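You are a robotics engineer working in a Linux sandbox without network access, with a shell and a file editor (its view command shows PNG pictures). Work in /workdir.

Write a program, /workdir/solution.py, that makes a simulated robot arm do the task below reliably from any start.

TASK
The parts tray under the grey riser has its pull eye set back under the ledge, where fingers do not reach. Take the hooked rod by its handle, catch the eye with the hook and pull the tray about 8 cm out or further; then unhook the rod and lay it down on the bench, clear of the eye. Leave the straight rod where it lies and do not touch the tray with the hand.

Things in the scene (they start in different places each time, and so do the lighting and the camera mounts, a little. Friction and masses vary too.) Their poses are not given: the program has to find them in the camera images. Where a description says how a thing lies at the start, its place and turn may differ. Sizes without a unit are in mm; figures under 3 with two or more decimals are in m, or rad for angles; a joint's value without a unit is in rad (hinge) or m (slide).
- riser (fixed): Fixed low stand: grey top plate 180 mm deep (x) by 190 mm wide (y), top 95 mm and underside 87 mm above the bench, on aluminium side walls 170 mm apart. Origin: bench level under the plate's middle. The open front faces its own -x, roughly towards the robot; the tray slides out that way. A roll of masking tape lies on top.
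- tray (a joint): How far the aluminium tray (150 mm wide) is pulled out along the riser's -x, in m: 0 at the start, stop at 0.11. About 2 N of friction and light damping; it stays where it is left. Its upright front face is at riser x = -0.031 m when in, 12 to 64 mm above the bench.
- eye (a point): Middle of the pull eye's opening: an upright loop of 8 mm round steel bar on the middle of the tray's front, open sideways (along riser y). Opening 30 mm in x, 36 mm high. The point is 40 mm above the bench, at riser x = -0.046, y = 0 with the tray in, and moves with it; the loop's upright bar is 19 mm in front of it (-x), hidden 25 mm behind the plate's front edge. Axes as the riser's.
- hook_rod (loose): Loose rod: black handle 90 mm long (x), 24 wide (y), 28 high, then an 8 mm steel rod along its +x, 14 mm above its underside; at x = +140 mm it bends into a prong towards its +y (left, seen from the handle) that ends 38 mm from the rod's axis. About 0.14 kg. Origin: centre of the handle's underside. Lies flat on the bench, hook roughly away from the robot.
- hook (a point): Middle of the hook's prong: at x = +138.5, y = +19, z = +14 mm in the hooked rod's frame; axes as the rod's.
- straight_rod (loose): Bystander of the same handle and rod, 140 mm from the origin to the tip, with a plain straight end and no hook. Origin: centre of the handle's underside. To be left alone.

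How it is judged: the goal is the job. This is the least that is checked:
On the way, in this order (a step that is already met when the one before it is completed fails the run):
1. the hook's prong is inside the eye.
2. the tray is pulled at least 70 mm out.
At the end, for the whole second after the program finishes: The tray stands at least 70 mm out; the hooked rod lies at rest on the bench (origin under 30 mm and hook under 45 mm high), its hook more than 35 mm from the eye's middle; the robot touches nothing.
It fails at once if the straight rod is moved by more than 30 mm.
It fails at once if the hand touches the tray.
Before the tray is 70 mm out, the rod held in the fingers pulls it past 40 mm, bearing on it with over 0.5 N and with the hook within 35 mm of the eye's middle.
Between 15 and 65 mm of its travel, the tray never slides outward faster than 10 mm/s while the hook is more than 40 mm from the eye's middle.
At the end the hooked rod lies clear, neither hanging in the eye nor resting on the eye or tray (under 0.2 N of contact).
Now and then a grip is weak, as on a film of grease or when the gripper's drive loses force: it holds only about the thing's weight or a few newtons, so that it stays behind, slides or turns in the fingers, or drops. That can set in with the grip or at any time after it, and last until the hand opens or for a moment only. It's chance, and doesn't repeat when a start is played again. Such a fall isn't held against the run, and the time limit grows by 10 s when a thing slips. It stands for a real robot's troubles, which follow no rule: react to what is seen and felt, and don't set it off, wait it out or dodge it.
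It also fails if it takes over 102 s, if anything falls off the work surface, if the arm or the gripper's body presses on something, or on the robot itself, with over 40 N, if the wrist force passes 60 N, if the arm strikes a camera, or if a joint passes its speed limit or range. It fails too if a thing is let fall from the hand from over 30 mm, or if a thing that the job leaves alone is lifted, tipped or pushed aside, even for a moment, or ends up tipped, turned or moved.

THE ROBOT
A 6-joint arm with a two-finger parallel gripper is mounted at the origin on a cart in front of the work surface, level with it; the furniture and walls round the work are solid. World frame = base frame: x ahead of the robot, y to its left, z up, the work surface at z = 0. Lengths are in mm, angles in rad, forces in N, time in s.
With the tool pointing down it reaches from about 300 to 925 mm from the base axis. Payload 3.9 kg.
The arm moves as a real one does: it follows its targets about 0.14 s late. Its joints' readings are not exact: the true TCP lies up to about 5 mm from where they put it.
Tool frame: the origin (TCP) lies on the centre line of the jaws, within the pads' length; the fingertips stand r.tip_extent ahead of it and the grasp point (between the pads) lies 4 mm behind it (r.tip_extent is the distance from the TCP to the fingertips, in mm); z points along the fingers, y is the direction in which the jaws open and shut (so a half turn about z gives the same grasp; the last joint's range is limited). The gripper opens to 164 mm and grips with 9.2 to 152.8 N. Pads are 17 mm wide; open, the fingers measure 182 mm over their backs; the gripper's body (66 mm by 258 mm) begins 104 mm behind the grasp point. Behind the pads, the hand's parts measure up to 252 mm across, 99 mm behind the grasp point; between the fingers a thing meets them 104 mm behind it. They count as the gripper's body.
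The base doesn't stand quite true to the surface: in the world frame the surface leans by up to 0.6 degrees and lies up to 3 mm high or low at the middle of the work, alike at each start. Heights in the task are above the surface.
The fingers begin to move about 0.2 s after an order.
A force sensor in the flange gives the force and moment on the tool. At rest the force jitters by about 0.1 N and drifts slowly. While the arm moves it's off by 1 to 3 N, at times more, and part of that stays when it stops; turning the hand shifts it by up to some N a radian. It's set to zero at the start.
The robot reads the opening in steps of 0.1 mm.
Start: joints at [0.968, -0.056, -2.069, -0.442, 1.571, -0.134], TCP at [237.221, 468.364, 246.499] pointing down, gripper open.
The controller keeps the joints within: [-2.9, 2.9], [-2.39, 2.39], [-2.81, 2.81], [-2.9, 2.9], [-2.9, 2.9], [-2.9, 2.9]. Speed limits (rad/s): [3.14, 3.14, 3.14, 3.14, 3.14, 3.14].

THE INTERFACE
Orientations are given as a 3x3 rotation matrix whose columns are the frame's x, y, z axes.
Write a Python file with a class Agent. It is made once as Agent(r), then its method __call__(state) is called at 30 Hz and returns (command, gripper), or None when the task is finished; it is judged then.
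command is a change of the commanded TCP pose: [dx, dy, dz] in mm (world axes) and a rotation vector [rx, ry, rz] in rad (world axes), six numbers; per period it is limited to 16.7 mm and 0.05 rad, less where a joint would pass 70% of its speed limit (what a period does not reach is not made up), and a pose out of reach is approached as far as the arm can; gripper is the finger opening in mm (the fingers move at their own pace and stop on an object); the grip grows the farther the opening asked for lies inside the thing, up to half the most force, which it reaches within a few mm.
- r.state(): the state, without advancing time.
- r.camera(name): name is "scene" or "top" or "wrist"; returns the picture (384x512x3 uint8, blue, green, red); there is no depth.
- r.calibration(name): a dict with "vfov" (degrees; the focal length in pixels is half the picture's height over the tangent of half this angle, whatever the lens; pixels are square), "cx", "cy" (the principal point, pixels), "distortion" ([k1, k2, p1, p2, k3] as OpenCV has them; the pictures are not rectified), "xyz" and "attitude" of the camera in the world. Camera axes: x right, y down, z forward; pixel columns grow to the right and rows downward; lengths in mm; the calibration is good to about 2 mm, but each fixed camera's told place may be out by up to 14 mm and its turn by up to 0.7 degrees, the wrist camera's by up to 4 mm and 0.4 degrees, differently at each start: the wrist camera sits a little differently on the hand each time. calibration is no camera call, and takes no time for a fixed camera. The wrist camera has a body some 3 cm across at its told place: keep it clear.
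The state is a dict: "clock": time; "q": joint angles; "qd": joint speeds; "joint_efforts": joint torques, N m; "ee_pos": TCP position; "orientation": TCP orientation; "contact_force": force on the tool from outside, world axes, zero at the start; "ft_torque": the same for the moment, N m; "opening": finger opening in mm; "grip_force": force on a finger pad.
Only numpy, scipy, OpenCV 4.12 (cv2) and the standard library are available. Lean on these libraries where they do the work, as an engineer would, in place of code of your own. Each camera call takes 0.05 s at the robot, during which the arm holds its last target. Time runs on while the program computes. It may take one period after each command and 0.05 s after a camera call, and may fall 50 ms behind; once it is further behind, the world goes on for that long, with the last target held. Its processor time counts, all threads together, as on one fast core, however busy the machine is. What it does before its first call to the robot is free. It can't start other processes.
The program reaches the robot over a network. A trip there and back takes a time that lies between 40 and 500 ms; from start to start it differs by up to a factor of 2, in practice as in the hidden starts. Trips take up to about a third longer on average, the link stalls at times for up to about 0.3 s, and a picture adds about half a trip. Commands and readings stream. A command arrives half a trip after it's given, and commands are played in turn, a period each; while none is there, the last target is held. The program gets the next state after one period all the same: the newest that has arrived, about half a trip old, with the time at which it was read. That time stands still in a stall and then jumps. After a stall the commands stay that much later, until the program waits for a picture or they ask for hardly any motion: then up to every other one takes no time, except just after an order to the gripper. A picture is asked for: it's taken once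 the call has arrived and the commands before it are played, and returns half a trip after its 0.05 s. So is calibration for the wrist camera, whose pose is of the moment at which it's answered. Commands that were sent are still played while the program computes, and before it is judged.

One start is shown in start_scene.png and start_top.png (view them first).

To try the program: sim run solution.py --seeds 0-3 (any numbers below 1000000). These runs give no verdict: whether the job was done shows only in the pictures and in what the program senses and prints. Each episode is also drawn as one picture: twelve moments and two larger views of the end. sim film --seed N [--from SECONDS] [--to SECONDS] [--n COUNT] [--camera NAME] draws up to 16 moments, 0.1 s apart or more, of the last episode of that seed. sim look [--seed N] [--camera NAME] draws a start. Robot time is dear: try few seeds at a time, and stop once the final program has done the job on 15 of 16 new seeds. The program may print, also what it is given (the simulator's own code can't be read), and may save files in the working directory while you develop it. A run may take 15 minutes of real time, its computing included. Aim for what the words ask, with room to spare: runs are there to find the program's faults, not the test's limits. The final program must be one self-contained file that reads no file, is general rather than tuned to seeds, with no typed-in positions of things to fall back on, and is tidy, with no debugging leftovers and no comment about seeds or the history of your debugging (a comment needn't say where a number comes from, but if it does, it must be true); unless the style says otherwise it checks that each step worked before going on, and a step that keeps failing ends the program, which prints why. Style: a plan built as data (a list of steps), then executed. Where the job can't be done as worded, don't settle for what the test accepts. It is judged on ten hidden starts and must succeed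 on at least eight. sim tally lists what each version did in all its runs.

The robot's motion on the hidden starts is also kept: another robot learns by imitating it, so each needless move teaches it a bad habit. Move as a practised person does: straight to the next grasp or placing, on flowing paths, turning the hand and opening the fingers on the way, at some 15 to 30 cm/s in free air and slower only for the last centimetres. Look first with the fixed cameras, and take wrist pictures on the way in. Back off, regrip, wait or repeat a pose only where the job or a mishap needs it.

View /workdir/start_scene.png

View /workdir/start_top.png

```bash
cd /workdir; ls -la; sim --help; sim run --help; sim look --help; sim film --help; nproc; python3 -c "import scipy,cv2,numpy;print(scipy.__version__,cv2.__version__,numpy.__version__)"
```

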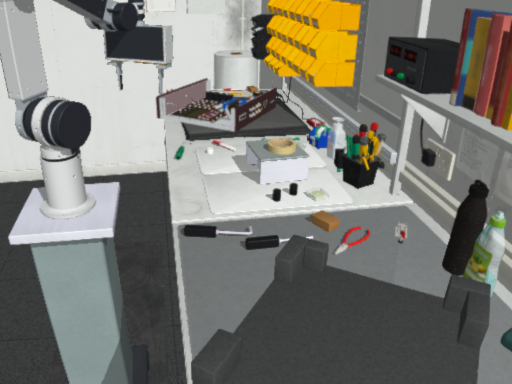

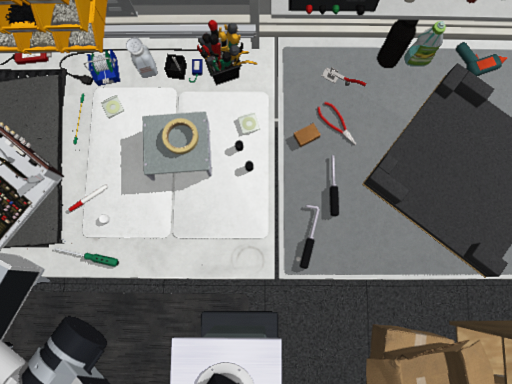

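```text
total 528
drwxr-xr-x  3 agent agent   4096 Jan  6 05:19 .
drwxr-xr-x 23 root  root    4096 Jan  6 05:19 ..
drwxr-xr-x  2 agent agent   4096 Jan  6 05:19 pics
-rw-r--r--  1 agent agent 244358 Jan  1  1970 start_scene.png
-rw-r--r--  1 agent agent 280192 Jan  1  1970 start_top.png
usage: sim [-h] {run,look,film,tally} ...

positional arguments:
  {run,look,film,tally}

options:
  -h, --help            show this help message and exit
usage: sim run [-h] [--seeds SEEDS] [--film] program

positional arguments:
  program

options:
  -h, --help     show this help message and exit
  --seeds SEEDS
  --film
usage: sim look [-h] [--seed SEED] [--camera CAMERA]

options:
  -h, --help       show this help message and exit
  --seed SEED
  --camera CAMERA
usage: sim film [-h] [--seed SEED] [--from START] [--to STOP] [--n N]
                [--camera CAMERA]

options:
  -h, --help       show this help message and exit
  --seed SEED
  --from START
  --to STOP
  --n N
  --camera CAMERA
4
1.16.1 4.12.0 2.3.5
```

```bash
cd /workdir; for s in 0 1 2 3 4 5; do sim look --seed $s --camera top; done; sim look --seed 1 --camera wrist; sim look --seed 1; ls pics; sim tally
```

```text
picture: /workdir/pics/look_1.png
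picture: /workdir/pics/look_2.png
picture: /workdir/pics/look_3.png
picture: /workdir/pics/look_4.png
picture: /workdir/pics/look_5.png
picture: /workdir/pics/look_6.png
picture: /workdir/pics/look_7.png
picture: /workdir/pics/look_8.png
look_1.png
look_2.png
look_3.png
look_4.png
look_5.png
look_6.png
look_7.png
look_8.png
no runs yet
```

```bash
cd /workdir; python3 -c "
import cv2,numpy as np
I=[cv2.imread(f'pics/look_{i}.png') for i in range(1,9)]
print([i.shape for i in I])
I=[cv2.resize(i,(640,480)) for i in I]
cv2.imwrite('m.png',np.vstack([np.hstack(I[0:3]),np.hstack(I[3:6]),np.hstack(I[6:8]+[I[0]*0])]))"
```

View /workdir/m.png

```text
[(384, 512, 3), (384, 512, 3), (384, 512, 3), (384, 512, 3), (384, 512, 3), (384, 512, 3), (384, 512, 3), (384, 512, 3)]
```

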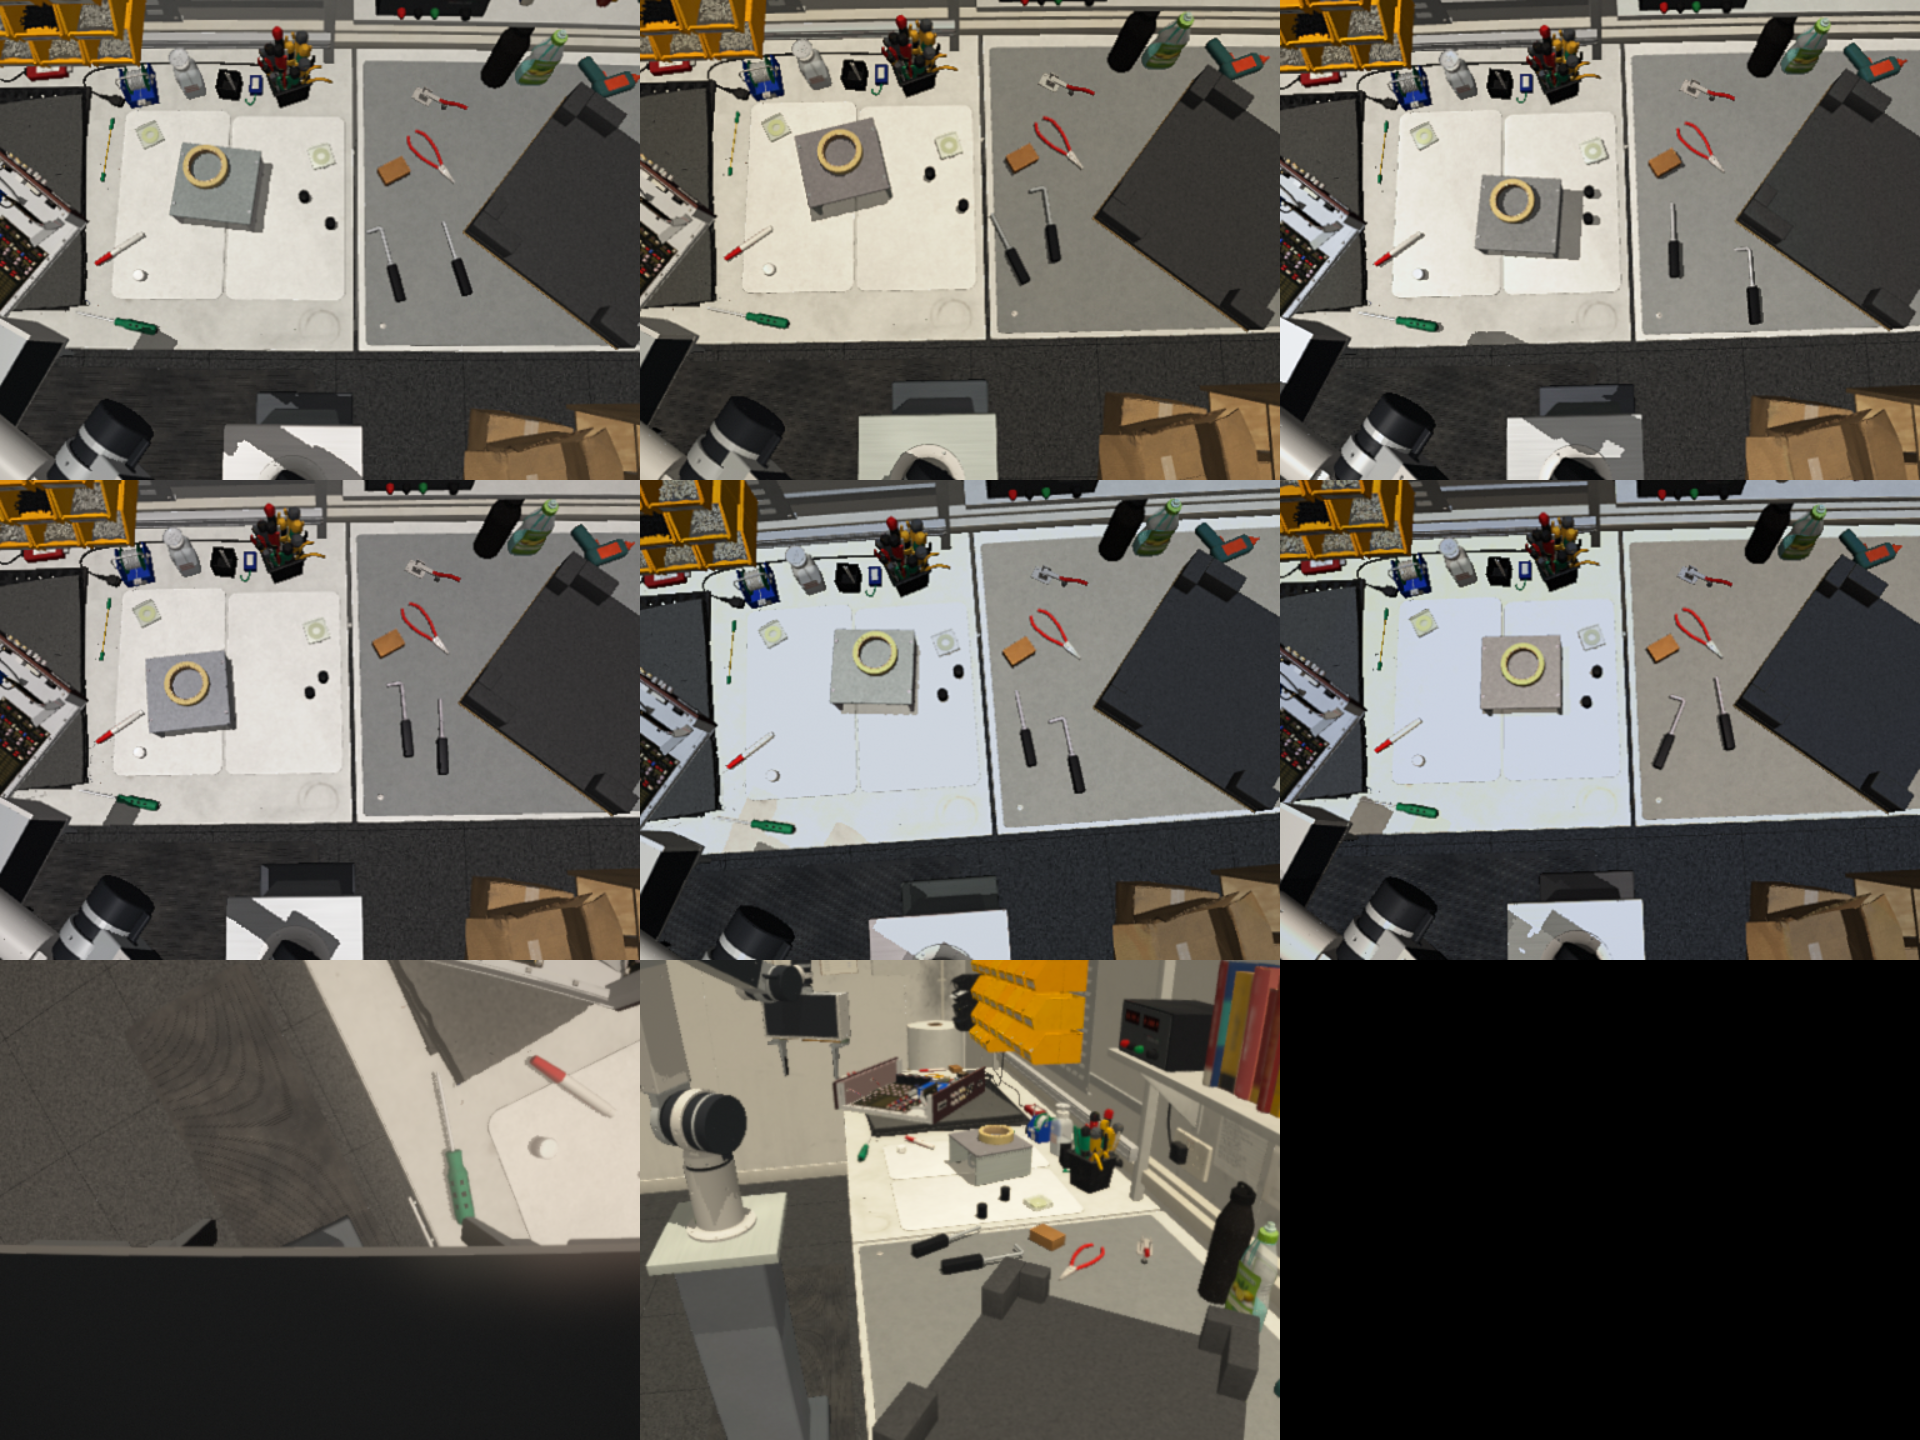

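```bash
cd /workdir; mkdir -p d; cat > probe.py <<'E'
import numpy as np, pickle, time, os
class Agent:
    def __init__(s,r):
        s.r=r
        D={}
        for n in ('top','scene','wrist'):
            t=r.state()['clock']
            D[n]=(r.camera(n),r.calibration(n)); print(n,D[n][1],t,r.state()['clock'])
        D['state']=r.state(); print(D['state'], r.tip_extent, dir(r))
        k=len([f for f in os.listdir('d') if f.startswith('p')])
        pickle.dump(D,open(f'd/p{time.time():.3f}.pkl','wb'))
    def __call__(s,st): return None
E
sim run probe.py --seeds 0-1; ls d
```

```text
seed 0: ran (2.88 s)
  peaks (forces smoothed over 0.04 s; joint_speed as a share of its limit): {'wrist_N': 0.04, 'joint_speed': 0.0}
  printed:
    top {'vfov': 46.34593473067717, 'cx': 258.9677768907472, 'cy': 191.7980896756253, 'distortion': array([-0.0493638,  0.       ,  0.       ,  0.       ,  0.       ]), 'xyz': array([ 326.09561451,  -55.93399903, 1350.50594799]), 'attitude': array([[-0.0031233 , -0.98080417,  0.1949703 ],
           [-0.9999485 ,  0.0011806 , -0.01007948],
           [ 0.00965581, -0.19499174, -0.98075735]])} 0.0 0.2667
    scene {'vfov': 46.76617043312055, 'cx': 254.7165153539631, 'cy': 189.63164507034656, 'distortion': array([-0.14548309,  0.        ,  0.        ,  0.        ,  0.        ]), 'xyz': array([  325.59647004, -1285.45053664,   676.42222591]), 'attitude': array([[ 0.97868865, -0.11666973,  0.1689873 ],
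           [-0.20325139, -0.43301777,  0.8781711 ],
           [-0.02928148, -0.89380299, -0.44750286]])} 0.2667 0.75
    wrist {'vfov': 66.89546645889817, 'cx': 258.7672165236488, 'cy': 186.2804143586427, 'distortion': array([-0.07338786,  0.        ,  0.        ,  0.        ,  0.        ]), 'xyz': array([257.84026907, 537.48539229, 470.8077782 ]), 'attitude': array([[ 8.92138434e-01, -4.42022125e-01, -9.33030266e-02],
           [-4.51761293e-01, -8.73297647e-01, -1.82381341e-01],
           [-8.64725599e-04,  2.04860100e-01, -9.78790882e-01]])} 0.75 1.45
    {'clock': 1.45, 'q': array([ 0.96779868, -0.05629876, -2.06954602, -0.44137521,  1.57079801,
           -0.13420078]), 'qd': array([-0.00015956,  0.00147593, -0.00041255, -0.0002702 , -0.00143165,
            0.00048905]), 'joint_efforts': array([ 1.02685157e-01, -3.10868091e+01,  2.96008272e+01, -7.79490978e+00,
            2.68724114e-02, -3.71003417e-04]), 'ee_pos': array([236.98540999, 468.02053868, 246.05263374]), 'orientation': array([[ 4.51812959e-01,  8.92112480e-01, -6.11447286e-04],
           [ 8.92112053e-01, -4.51813349e-01, -8.85056707e-04],
           [-1.06583018e-03, -1.45599404e-04, -9.99999421e-01]]), 'contact_force': array([-0.07677777, -0.03110354,  0.0787286 ]), 'ft_torque': array([-0.00861026, -0.00359089,  0.00180446]), 'grip_force': 0.0, 'opening': 164.02} 8.0 ['Unreachable', '__class__', '__delattr__', '__dict__', '__dir__', '__doc__', '__eq__', '__format__', '__ge__', '__getattribute__', '__getstate__', '__gt__', '__hash__', '__init__', '__init_subclass__', '__le__', '__lt__', '__module__', '__ne__', '__new__', '__reduce__', '__reduce_ex__', '__repr__', '__setattr__', '__sizeof__', '__str__', '__subclasshook__', '__weakref__', 'calibration', 'camera', 'state', 'tip_extent']
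seed 1: ran (3.45 s)
  peaks (forces smoothed over 0.04 s; joint_speed as a share of its limit): {'wrist_N': 0.04, 'joint_speed': 0.0}
  printed:
    top {'vfov': 46.34593473067717, 'cx': 258.9677768907472, 'cy': 191.7980896756253, 'distortion': array([-0.0493638,  0.       ,  0.       ,  0.       ,  0.       ]), 'xyz': array([ 315.99461292,  -63.68998197, 1339.71518364]), 'attitude': array([[-0.01875712, -0.98498989,  0.1715899 ],
           [-0.99980572,  0.01743878, -0.00918736],
           [ 0.00605713, -0.1717289 , -0.98512563]])} 0.0 0.3917
    scene {'vfov': 46.76617043312055, 'cx': 254.7165153539631, 'cy': 189.63164507034656, 'distortion': array([-0.14548309,  0.        ,  0.        ,  0.        ,  0.        ]), 'xyz': array([  345.236438  , -1264.76880942,   671.29728203]), 'attitude': array([[ 0.97947443, -0.08905223,  0.18083012],
           [-0.20155508, -0.44302723,  0.87355734],
           [ 0.00232044, -0.89207431, -0.45188278]])} 0.3917 0.9833
    wrist {'vfov': 66.89546645889817, 'cx': 258.7672165236488, 'cy': 186.2804143586427, 'distortion': array([-0.07338786,  0.        ,  0.        ,  0.        ,  0.        ]), 'xyz': array([257.83748706, 537.48711474, 470.80792606]), 'attitude': array([[ 8.92138495e-01, -4.42021965e-01, -9.33031997e-02],
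           [-4.51761172e-01, -8.73297797e-01, -1.82380923e-01],
           [-8.65104950e-04,  2.04859805e-01, -9.78790944e-01]])} 0.9833 1.975
    {'clock': 1.975, 'q': array([ 0.96779689, -0.05630065, -2.06953994, -0.44137607,  1.5707915 ,
           -0.13420195]), 'qd': array([-0.0008875 , -0.00139498,  0.00025403,  0.00045185,  0.00074772,
            0.00122904]), 'joint_efforts': array([ 1.05177102e-01, -3.10928348e+01,  2.95908055e+01, -7.78738216e+00,
            2.07217125e-02, -7.01552303e-03]), 'ee_pos': array([236.989563  , 468.02152356, 246.0571158 ]), 'orientation': array([[ 4.51813515e-01,  8.92112205e-01, -6.01076098e-04],
           [ 8.92111780e-01, -4.51813894e-01, -8.81471373e-04],
           [-1.05794590e-03, -1.37966388e-04, -9.99999431e-01]]), 'contact_force': array([ 0.00047555, -0.12568749, -0.03170239]), 'ft_torque': array([ 3.57005970e-03, -3.55972630e-05,  1.52805713e-04]), 'grip_force': 0.0, 'opening': 164.02} 8.0 ['Unreachable', '__class__', '__delattr__', '__dict__', '__dir__', '__doc__', '__eq__', '__format__', '__ge__', '__getattribute__', '__getstate__', '__gt__', '__hash__', '__init__', '__init_subclass__', '__le__', '__lt__', '__module__', '__ne__', '__new__', '__reduce__', '__reduce_ex__', '__repr__', '__setattr__', '__sizeof__', '__str__', '__subclasshook__', '__weakref__', 'calibration', 'camera', 'state', 'tip_extent']
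2 run
p1799212905.584.pkl
p1799212905.826.pkl
```

```bash
cd /workdir; cat > u.py <<'E'
import numpy as np, cv2, pickle, glob
def K(c):
    f=192/np.tan(np.radians(c['vfov']/2)); return np.array([[f,0,c['cx']],[0,f,c['cy']],[0,0,1]])
def proj(c,P):
    P=(np.asarray(P,float).reshape(-1,3)-c['xyz'])@c['attitude']
    return cv2.projectPoints(P,np.zeros(3),np.zeros(3),K(c),c['distortion'])[0].reshape(-1,2)
def back(c,uv,z):
    n=cv2.undistortPoints(np.asarray(uv,float).reshape(-1,1,2),K(c),c['distortion']).reshape(-1,2)
    d=np.c_[n,np.ones(len(n))]@c['attitude'].T
    return c['xyz']+d*((z-c['xyz'][2])/d[:,2])[:,None]
def ortho(im,c,z,x0=250,x1=950,y0=-500,y1=450,s=1):
    X,Y=np.meshgrid(np.arange(x1,x0,-s),np.arange(y1,y0,-s),indexing='ij')
    uv=proj(c,np.c_[X.ravel(),Y.ravel(),np.full(X.size,z)]).reshape(*X.shape,2).astype('f4')
    return cv2.remap(im,uv[...,0],uv[...,1],cv2.INTER_CUBIC)
E
python3 -c "
from u import *
o=[]
for f in sorted(glob.glob('d/p*.pkl')):
    D=pickle.load(open(f,'rb')); im=ortho(*D['top'],0)
    for x in range(300,950,100): cv2.line(im,(0,950-x),(15,950-x),(0,0,255)); cv2.putText(im,str(x),(15,950-x),0,.5,(0,0,255))
    for y in range(-400,450,100): cv2.line(im,(450-y,0),(450-y,15),(0,0,255)); cv2.putText(im,str(y),(450-y,25),0,.5,(0,0,255))
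    o.append(im)
cv2.imwrite('m.png',np.hstack(o))
"
for s in 6 7 8 9 10 11 12 13 14 15 16 17; do sim look --seed $s --camera top >/dev/null; done
python3 -c "
import cv2,numpy as np
I=[cv2.resize(cv2.imread(f'pics/look_{i}.png')[50:300,60:420],None,fx=1.4,fy=1.4,interpolation=cv2.INTER_CUBIC) for i in range(9,21)]
cv2.imwrite('m2.png',np.vstack([np.hstack(I[k:k+4]) for k in (0,4,8)]))"
```

View /workdir/m.png

View /workdir/m2.png

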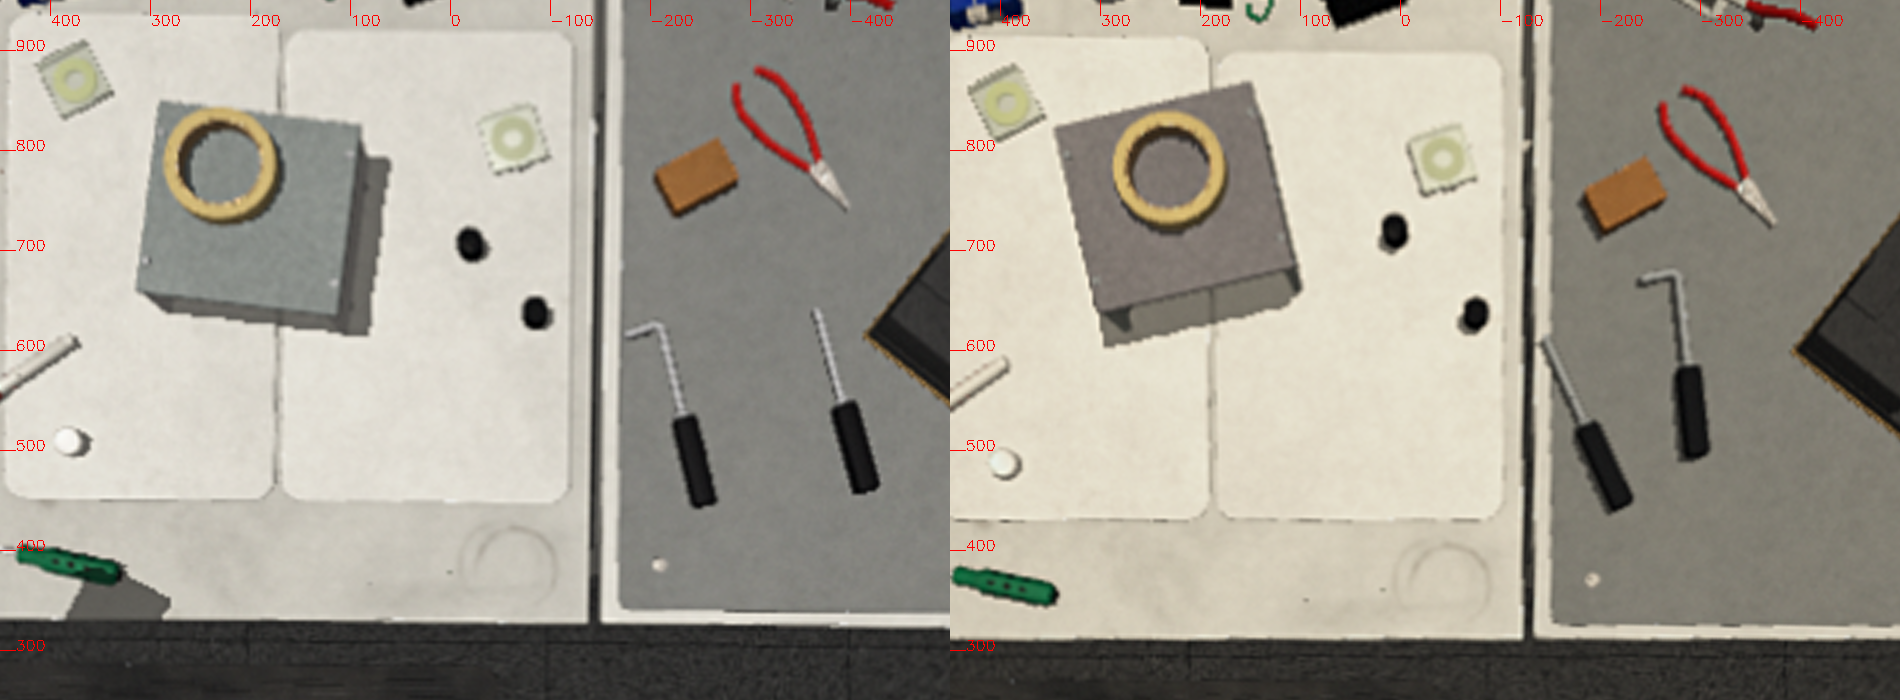

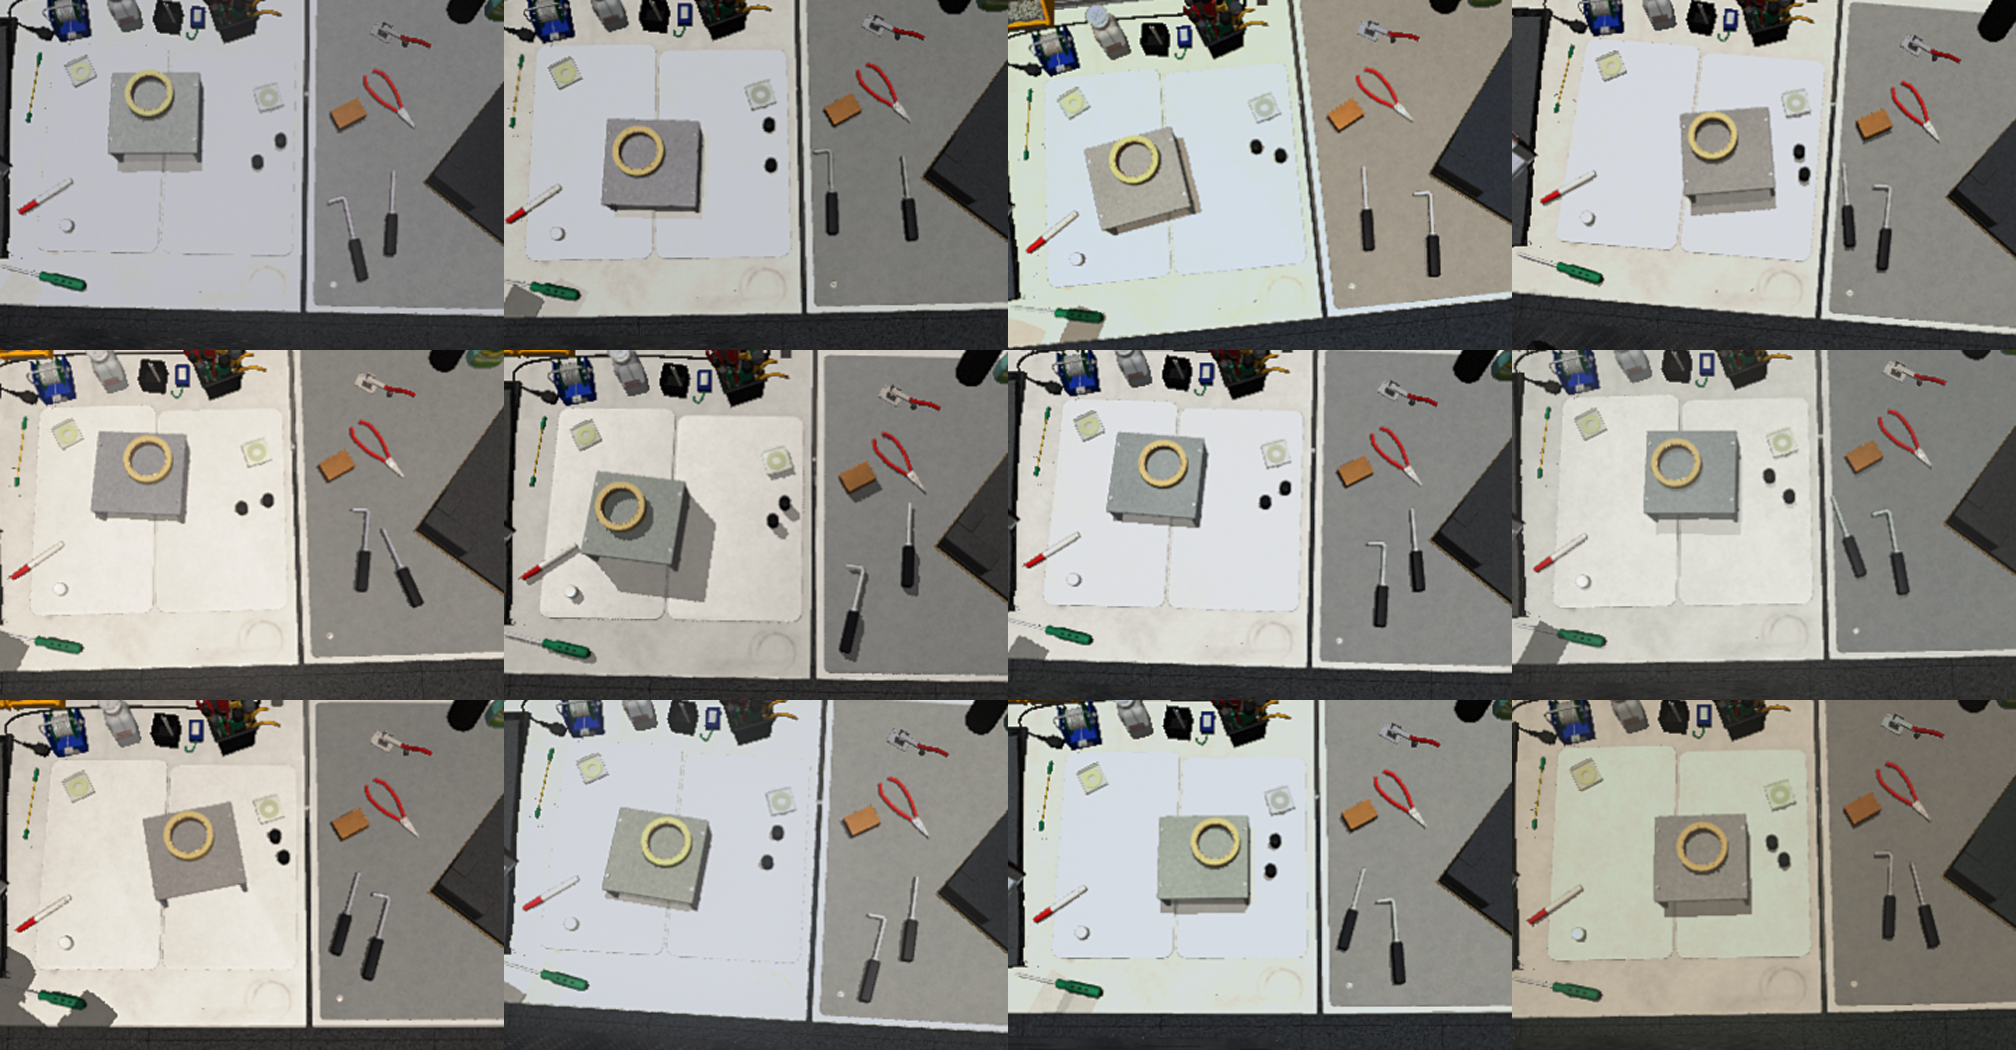

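```bash
cd /workdir; cat > v1.py <<'E'
import cv2, numpy as np
from scipy.spatial.transform import Rotation
from scipy.ndimage import map_coordinates
class View:
    def __init__(s,image,cal):
        s.image=image; s.xyz=np.asarray(cal['xyz'],float); s.R=np.asarray(cal['attitude'],float)
        s.f=image.shape[0]/2/np.tan(np.radians(cal['vfov'])/2)
        s.K=np.array([[s.f,0,cal['cx']],[0,s.f,cal['cy']],[0,0,1]]); s.dist=np.asarray(cal['distortion'],float)
    def plan(s,z,x0,x1,y0,y1,step):
        # grid (col,row)->(x,y)
        G=np.array([[step,0,x0-s.xyz[0]],[0,step,y0-s.xyz[1]],[0,0,z-s.xyz[2]]])
        H=s.R.T@G
        m=cv2.initUndistortRectifyMap(s.K,s.dist,np.linalg.inv(H),np.eye(3),(int((x1-x0)/step),int((y1-y0)/step)),cv2.CV_32FC1)
        return cv2.remap(s.image,*m,cv2.INTER_LINEAR)
def rot(a): return np.array([[np.cos(a),-np.sin(a)],[np.sin(a),np.cos(a)]])
def find_riser(v):
    step=3.; x0,y0=300,-600
    im=np.log(v.plan(95,x0,1000,y0,600,step).astype('f4')+20)
    h,w=im.shape[:2]; best=(-1,)
    for yaw in np.radians(np.arange(-36,37,3)):
        A=np.c_[rot(yaw),np.array([w/2,h/2])-rot(yaw)@[w/2,h/2]]
        J=cv2.warpAffine(im,A,(w,h),flags=cv2.INTER_LINEAR|cv2.WARP_INVERSE_MAP,borderMode=cv2.BORDER_REPLICATE)
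        g=cv2.cvtColor(J,cv2.COLOR_BGR2GRAY)
        gx=np.abs(cv2.Sobel(g,-1,1,0,scale=.25)); gy=np.abs(cv2.Sobel(g,-1,0,1,scale=.25))
        ex=cv2.blur(np.clip(gx-gy,0,.2),(1,60)); ey=cv2.blur(np.clip(gy-gx,0,.2),(57,1))
        S=(np.roll(ex,30,1)*np.roll(ex,-30,1)*np.roll(ey,32,0)*np.roll(ey,-31,0)).clip(0)**.25
        _,m,_,p=cv2.minMaxLoc(S)
        if m>best[0]: best=(m,A@[*p,1]*step+[x0,y0],yaw)
    return best
def find_rods(v):
    step=2.; x0,y0=300,-600
    g=cv2.cvtColor(v.plan(18,x0,950,y0,600,step),cv2.COLOR_BGR2GRAY)
    out=[]
    for t in range(25,100,8):
        m=cv2.morphologyEx((g<t).astype('u1'),cv2.MORPH_OPEN,cv2.getStructuringElement(cv2.MORPH_ELLIPSE,(7,7)))
        for c in cv2.findContours(m,cv2.RETR_LIST,cv2.CHAIN_APPROX_SIMPLE)[0]:
            p,(a,b),ang=cv2.minAreaRect(c)
            if a<b: a,b,ang=b,a,ang+90
            if 78<a*step<108 and 16<b*step<42 and cv2.contourArea(c)>.75*a*b:
                out.append((np.array(p)*step+[x0,y0],np.radians(ang)))
    res=[]
    L=np.log(g.astype('f4')+20)
    def ridge(p,yaw,a,b):
        a,b=np.array(a,float),np.array(b,float); n=rot(np.pi/2)@(b-a)/np.linalg.norm(b-a)
        P=np.linspace(a,b,10)[None]+np.array([-8,0,8])[:,None,None]*n
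        Q=(P@rot(yaw).T+p-[x0,y0])/step
        l,c,r=map_coordinates(L,[Q[...,1],Q[...,0]],order=1)
        return np.percentile(np.maximum(np.minimum(c-l,c-r),np.minimum(l-c,r-c)),30)
    groups=[]
    for p,a in out:
        for G in groups:
            if np.linalg.norm(G[0][0]-p)<15: G.append((p,a)); break
        else: groups.append([(p,a)])
    for G in groups:
        p,a=G[len(G)//2]
        sh,yaw=max((ridge(p,a+d+f,(55,0),(132,0)),a+d+f) for d in np.radians(np.arange(-6,7,1)) for f in (0,np.pi))
        pr=max(ridge(p,yaw,(x,12),(x-2,33)) for x in range(130,151,2))
        res.append((pr,sh,p,yaw))
    return sorted(res,key=lambda r:-r[0])
if __name__=='__main__':
    import pickle,glob,time
    D=pickle.load(open(sorted(glob.glob('d/p*'))[0],'rb')); cal=D['top'][1]
    o=[]
    for i in [*range(1,7),*range(9,21)]:
        im=cv2.imread(f'pics/look_{i}.png'); v=View(im,cal); t=time.time(); b=find_riser(v); t1=time.time(); R=find_rods(v)
        print(i,round(b[0],3),b[1].round(),np.degrees(b[2]).round(),[(round(float(r[0]),2),round(float(r[1]),2),r[2].round().tolist(),round(np.degrees(r[3]))) for r in R],round(t1-t,2),round(time.time()-t1,2))
        import u
        P=np.array([[90,95],[90,-95],[-90,-95],[-90,95]])@rot(b[2]).T+b[1]
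        cv2.polylines(im,[u.proj(cal,np.c_[P,[95]*4]).round().astype('i4')],True,(0,0,255))
        P=np.array([[0,0],[140,0],[137,38]])@rot(R[0][3]).T+R[0][2]
        cv2.polylines(im,[u.proj(cal,np.c_[P,[14]*3]).round().astype('i4')],False,(0,0,255))
        o.append(im[60:290,90:390])
    cv2.imwrite('m.png',np.vstack([np.hstack(o[k:k+6]) for k in (0,6,12)]))
E
python3 v1.py
```

View /workdir/m.png

```text
1 0.183 [713. 186.] -6.0 [(0.26, 0.24, [487.0, -242.0], 14), (-0.0, 0.25, [500.0, -400.0], 15)] 0.06 0.02
2 0.179 [766. 221.] 15.0 [(0.37, 0.43, [582.0, -284.0], 10), (-0.0, 0.11, [399.0, 396.0], 80), (-0.02, 0.32, [527.0, -197.0], 29)] 0.06 0.02
3 0.162 [640. 127.] -3.0 [(0.21, 0.39, [432.0, -427.0], -1), (0.0, 0.58, [544.0, -242.0], 359)] 0.05 0.02
4 0.192 [646. 247.] 6.0 [(0.14, 0.2, [546.0, -270.0], 7), (0.0, 0.23, [503.0, -354.0], 363)] 0.06 0.02
5 0.157 [708. 147.] 0.0 [(0.14, 0.22, [458.0, -337.0], 13), (0.01, 0.12, [523.0, -224.0], 10)] 0.06 0.02
6 0.154 [687. 125.] 3.0 [(0.34, 0.22, [515.0, -211.0], 339), (0.0, 0.49, [562.0, -366.0], 12)] 0.07 0.02
9 0.159 [759. 195.] 0.0 [(0.24, 0.19, [459.0, -237.0], 10), (0.0, 0.1, [415.0, 388.0], 78), (0.0, 0.2, [512.0, -309.0], 355)] 0.06 0.02
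10 0.188 [654. 207.] 0.0 [(0.23, 0.17, [559.0, -175.0], 364), (0.0, 0.45, [546.0, -343.0], 7), (0.0, 0.06, [394.0, 411.0], 79)] 0.04 0.02
11 0.139 [624. 242.] 15.0 [(0.25, 0.25, [467.0, -381.0], 359), (0.0, 0.22, [522.0, -242.0], 2), (0.0, 0.11, [342.0, 356.0], 82)] 0.04 0.02
12 0.141 [681.  65.] 3.0 [(0.56, 0.22, [480.0, -267.0], 352), (0.0, 0.02, [313.0, 328.0], 91), (-0.07, 0.18, [530.0, -193.0], 3)] 0.04 0.02
13 0.139 [741. 227.] -3.0 [(0.24, 0.29, [543.0, -249.0], 356), (0.01, 0.38, [507.0, -349.0], 25)] 0.05 0.01
14 0.168 [646. 242.] -6.0 [(0.22, 0.29, [412.0, -209.0], 347), (-0.0, 0.28, [377.0, 387.0], 80), (-0.0, 0.34, [551.0, -340.0], 352)] 0.04 0.02
15 0.159 [733. 205.] -6.0 [(0.28, 0.25, [466.0, -269.0], 354), (0.0, 0.08, [408.0, 399.0], 76), (0.0, 0.31, [542.0, -350.0], 366)] 0.04 0.02
16 0.193 [741. 144.] 0.0 [(0.26, 0.24, [537.0, -303.0], 7), (0.0, 0.02, [404.0, 388.0], 79), (-0.1, 0.23, [574.0, -207.0], 17)] 0.04 0.02
17 0.188 [680. 108.] 12.0 [(0.25, 0.46, [461.0, -266.0], 345), (0.01, 0.3, [514.0, -200.0], 344), (0.0, 0.97, [908.0, 551.0], 183)] 0.05 0.02
18 0.177 [673. 197.] -9.0 [(0.21, 0.22, [414.0, -250.0], 347), (0.0, 0.37, [500.0, -338.0], 354)] 0.05 0.02
19 0.182 [666. 105.] 0.0 [(0.32, 0.34, [452.0, -304.0], 365), (0.01, 0.2, [523.0, -198.0], 343)] 0.05 0.01
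20 0.189 [666. 121.] 3.0 [(0.48, 0.16, [550.0, -280.0], 356), (0.01, 0.23, [531.0, -365.0], 15), (-0.0, 0.1, [393.0, 382.0], 80)] 0.05 0.02
```

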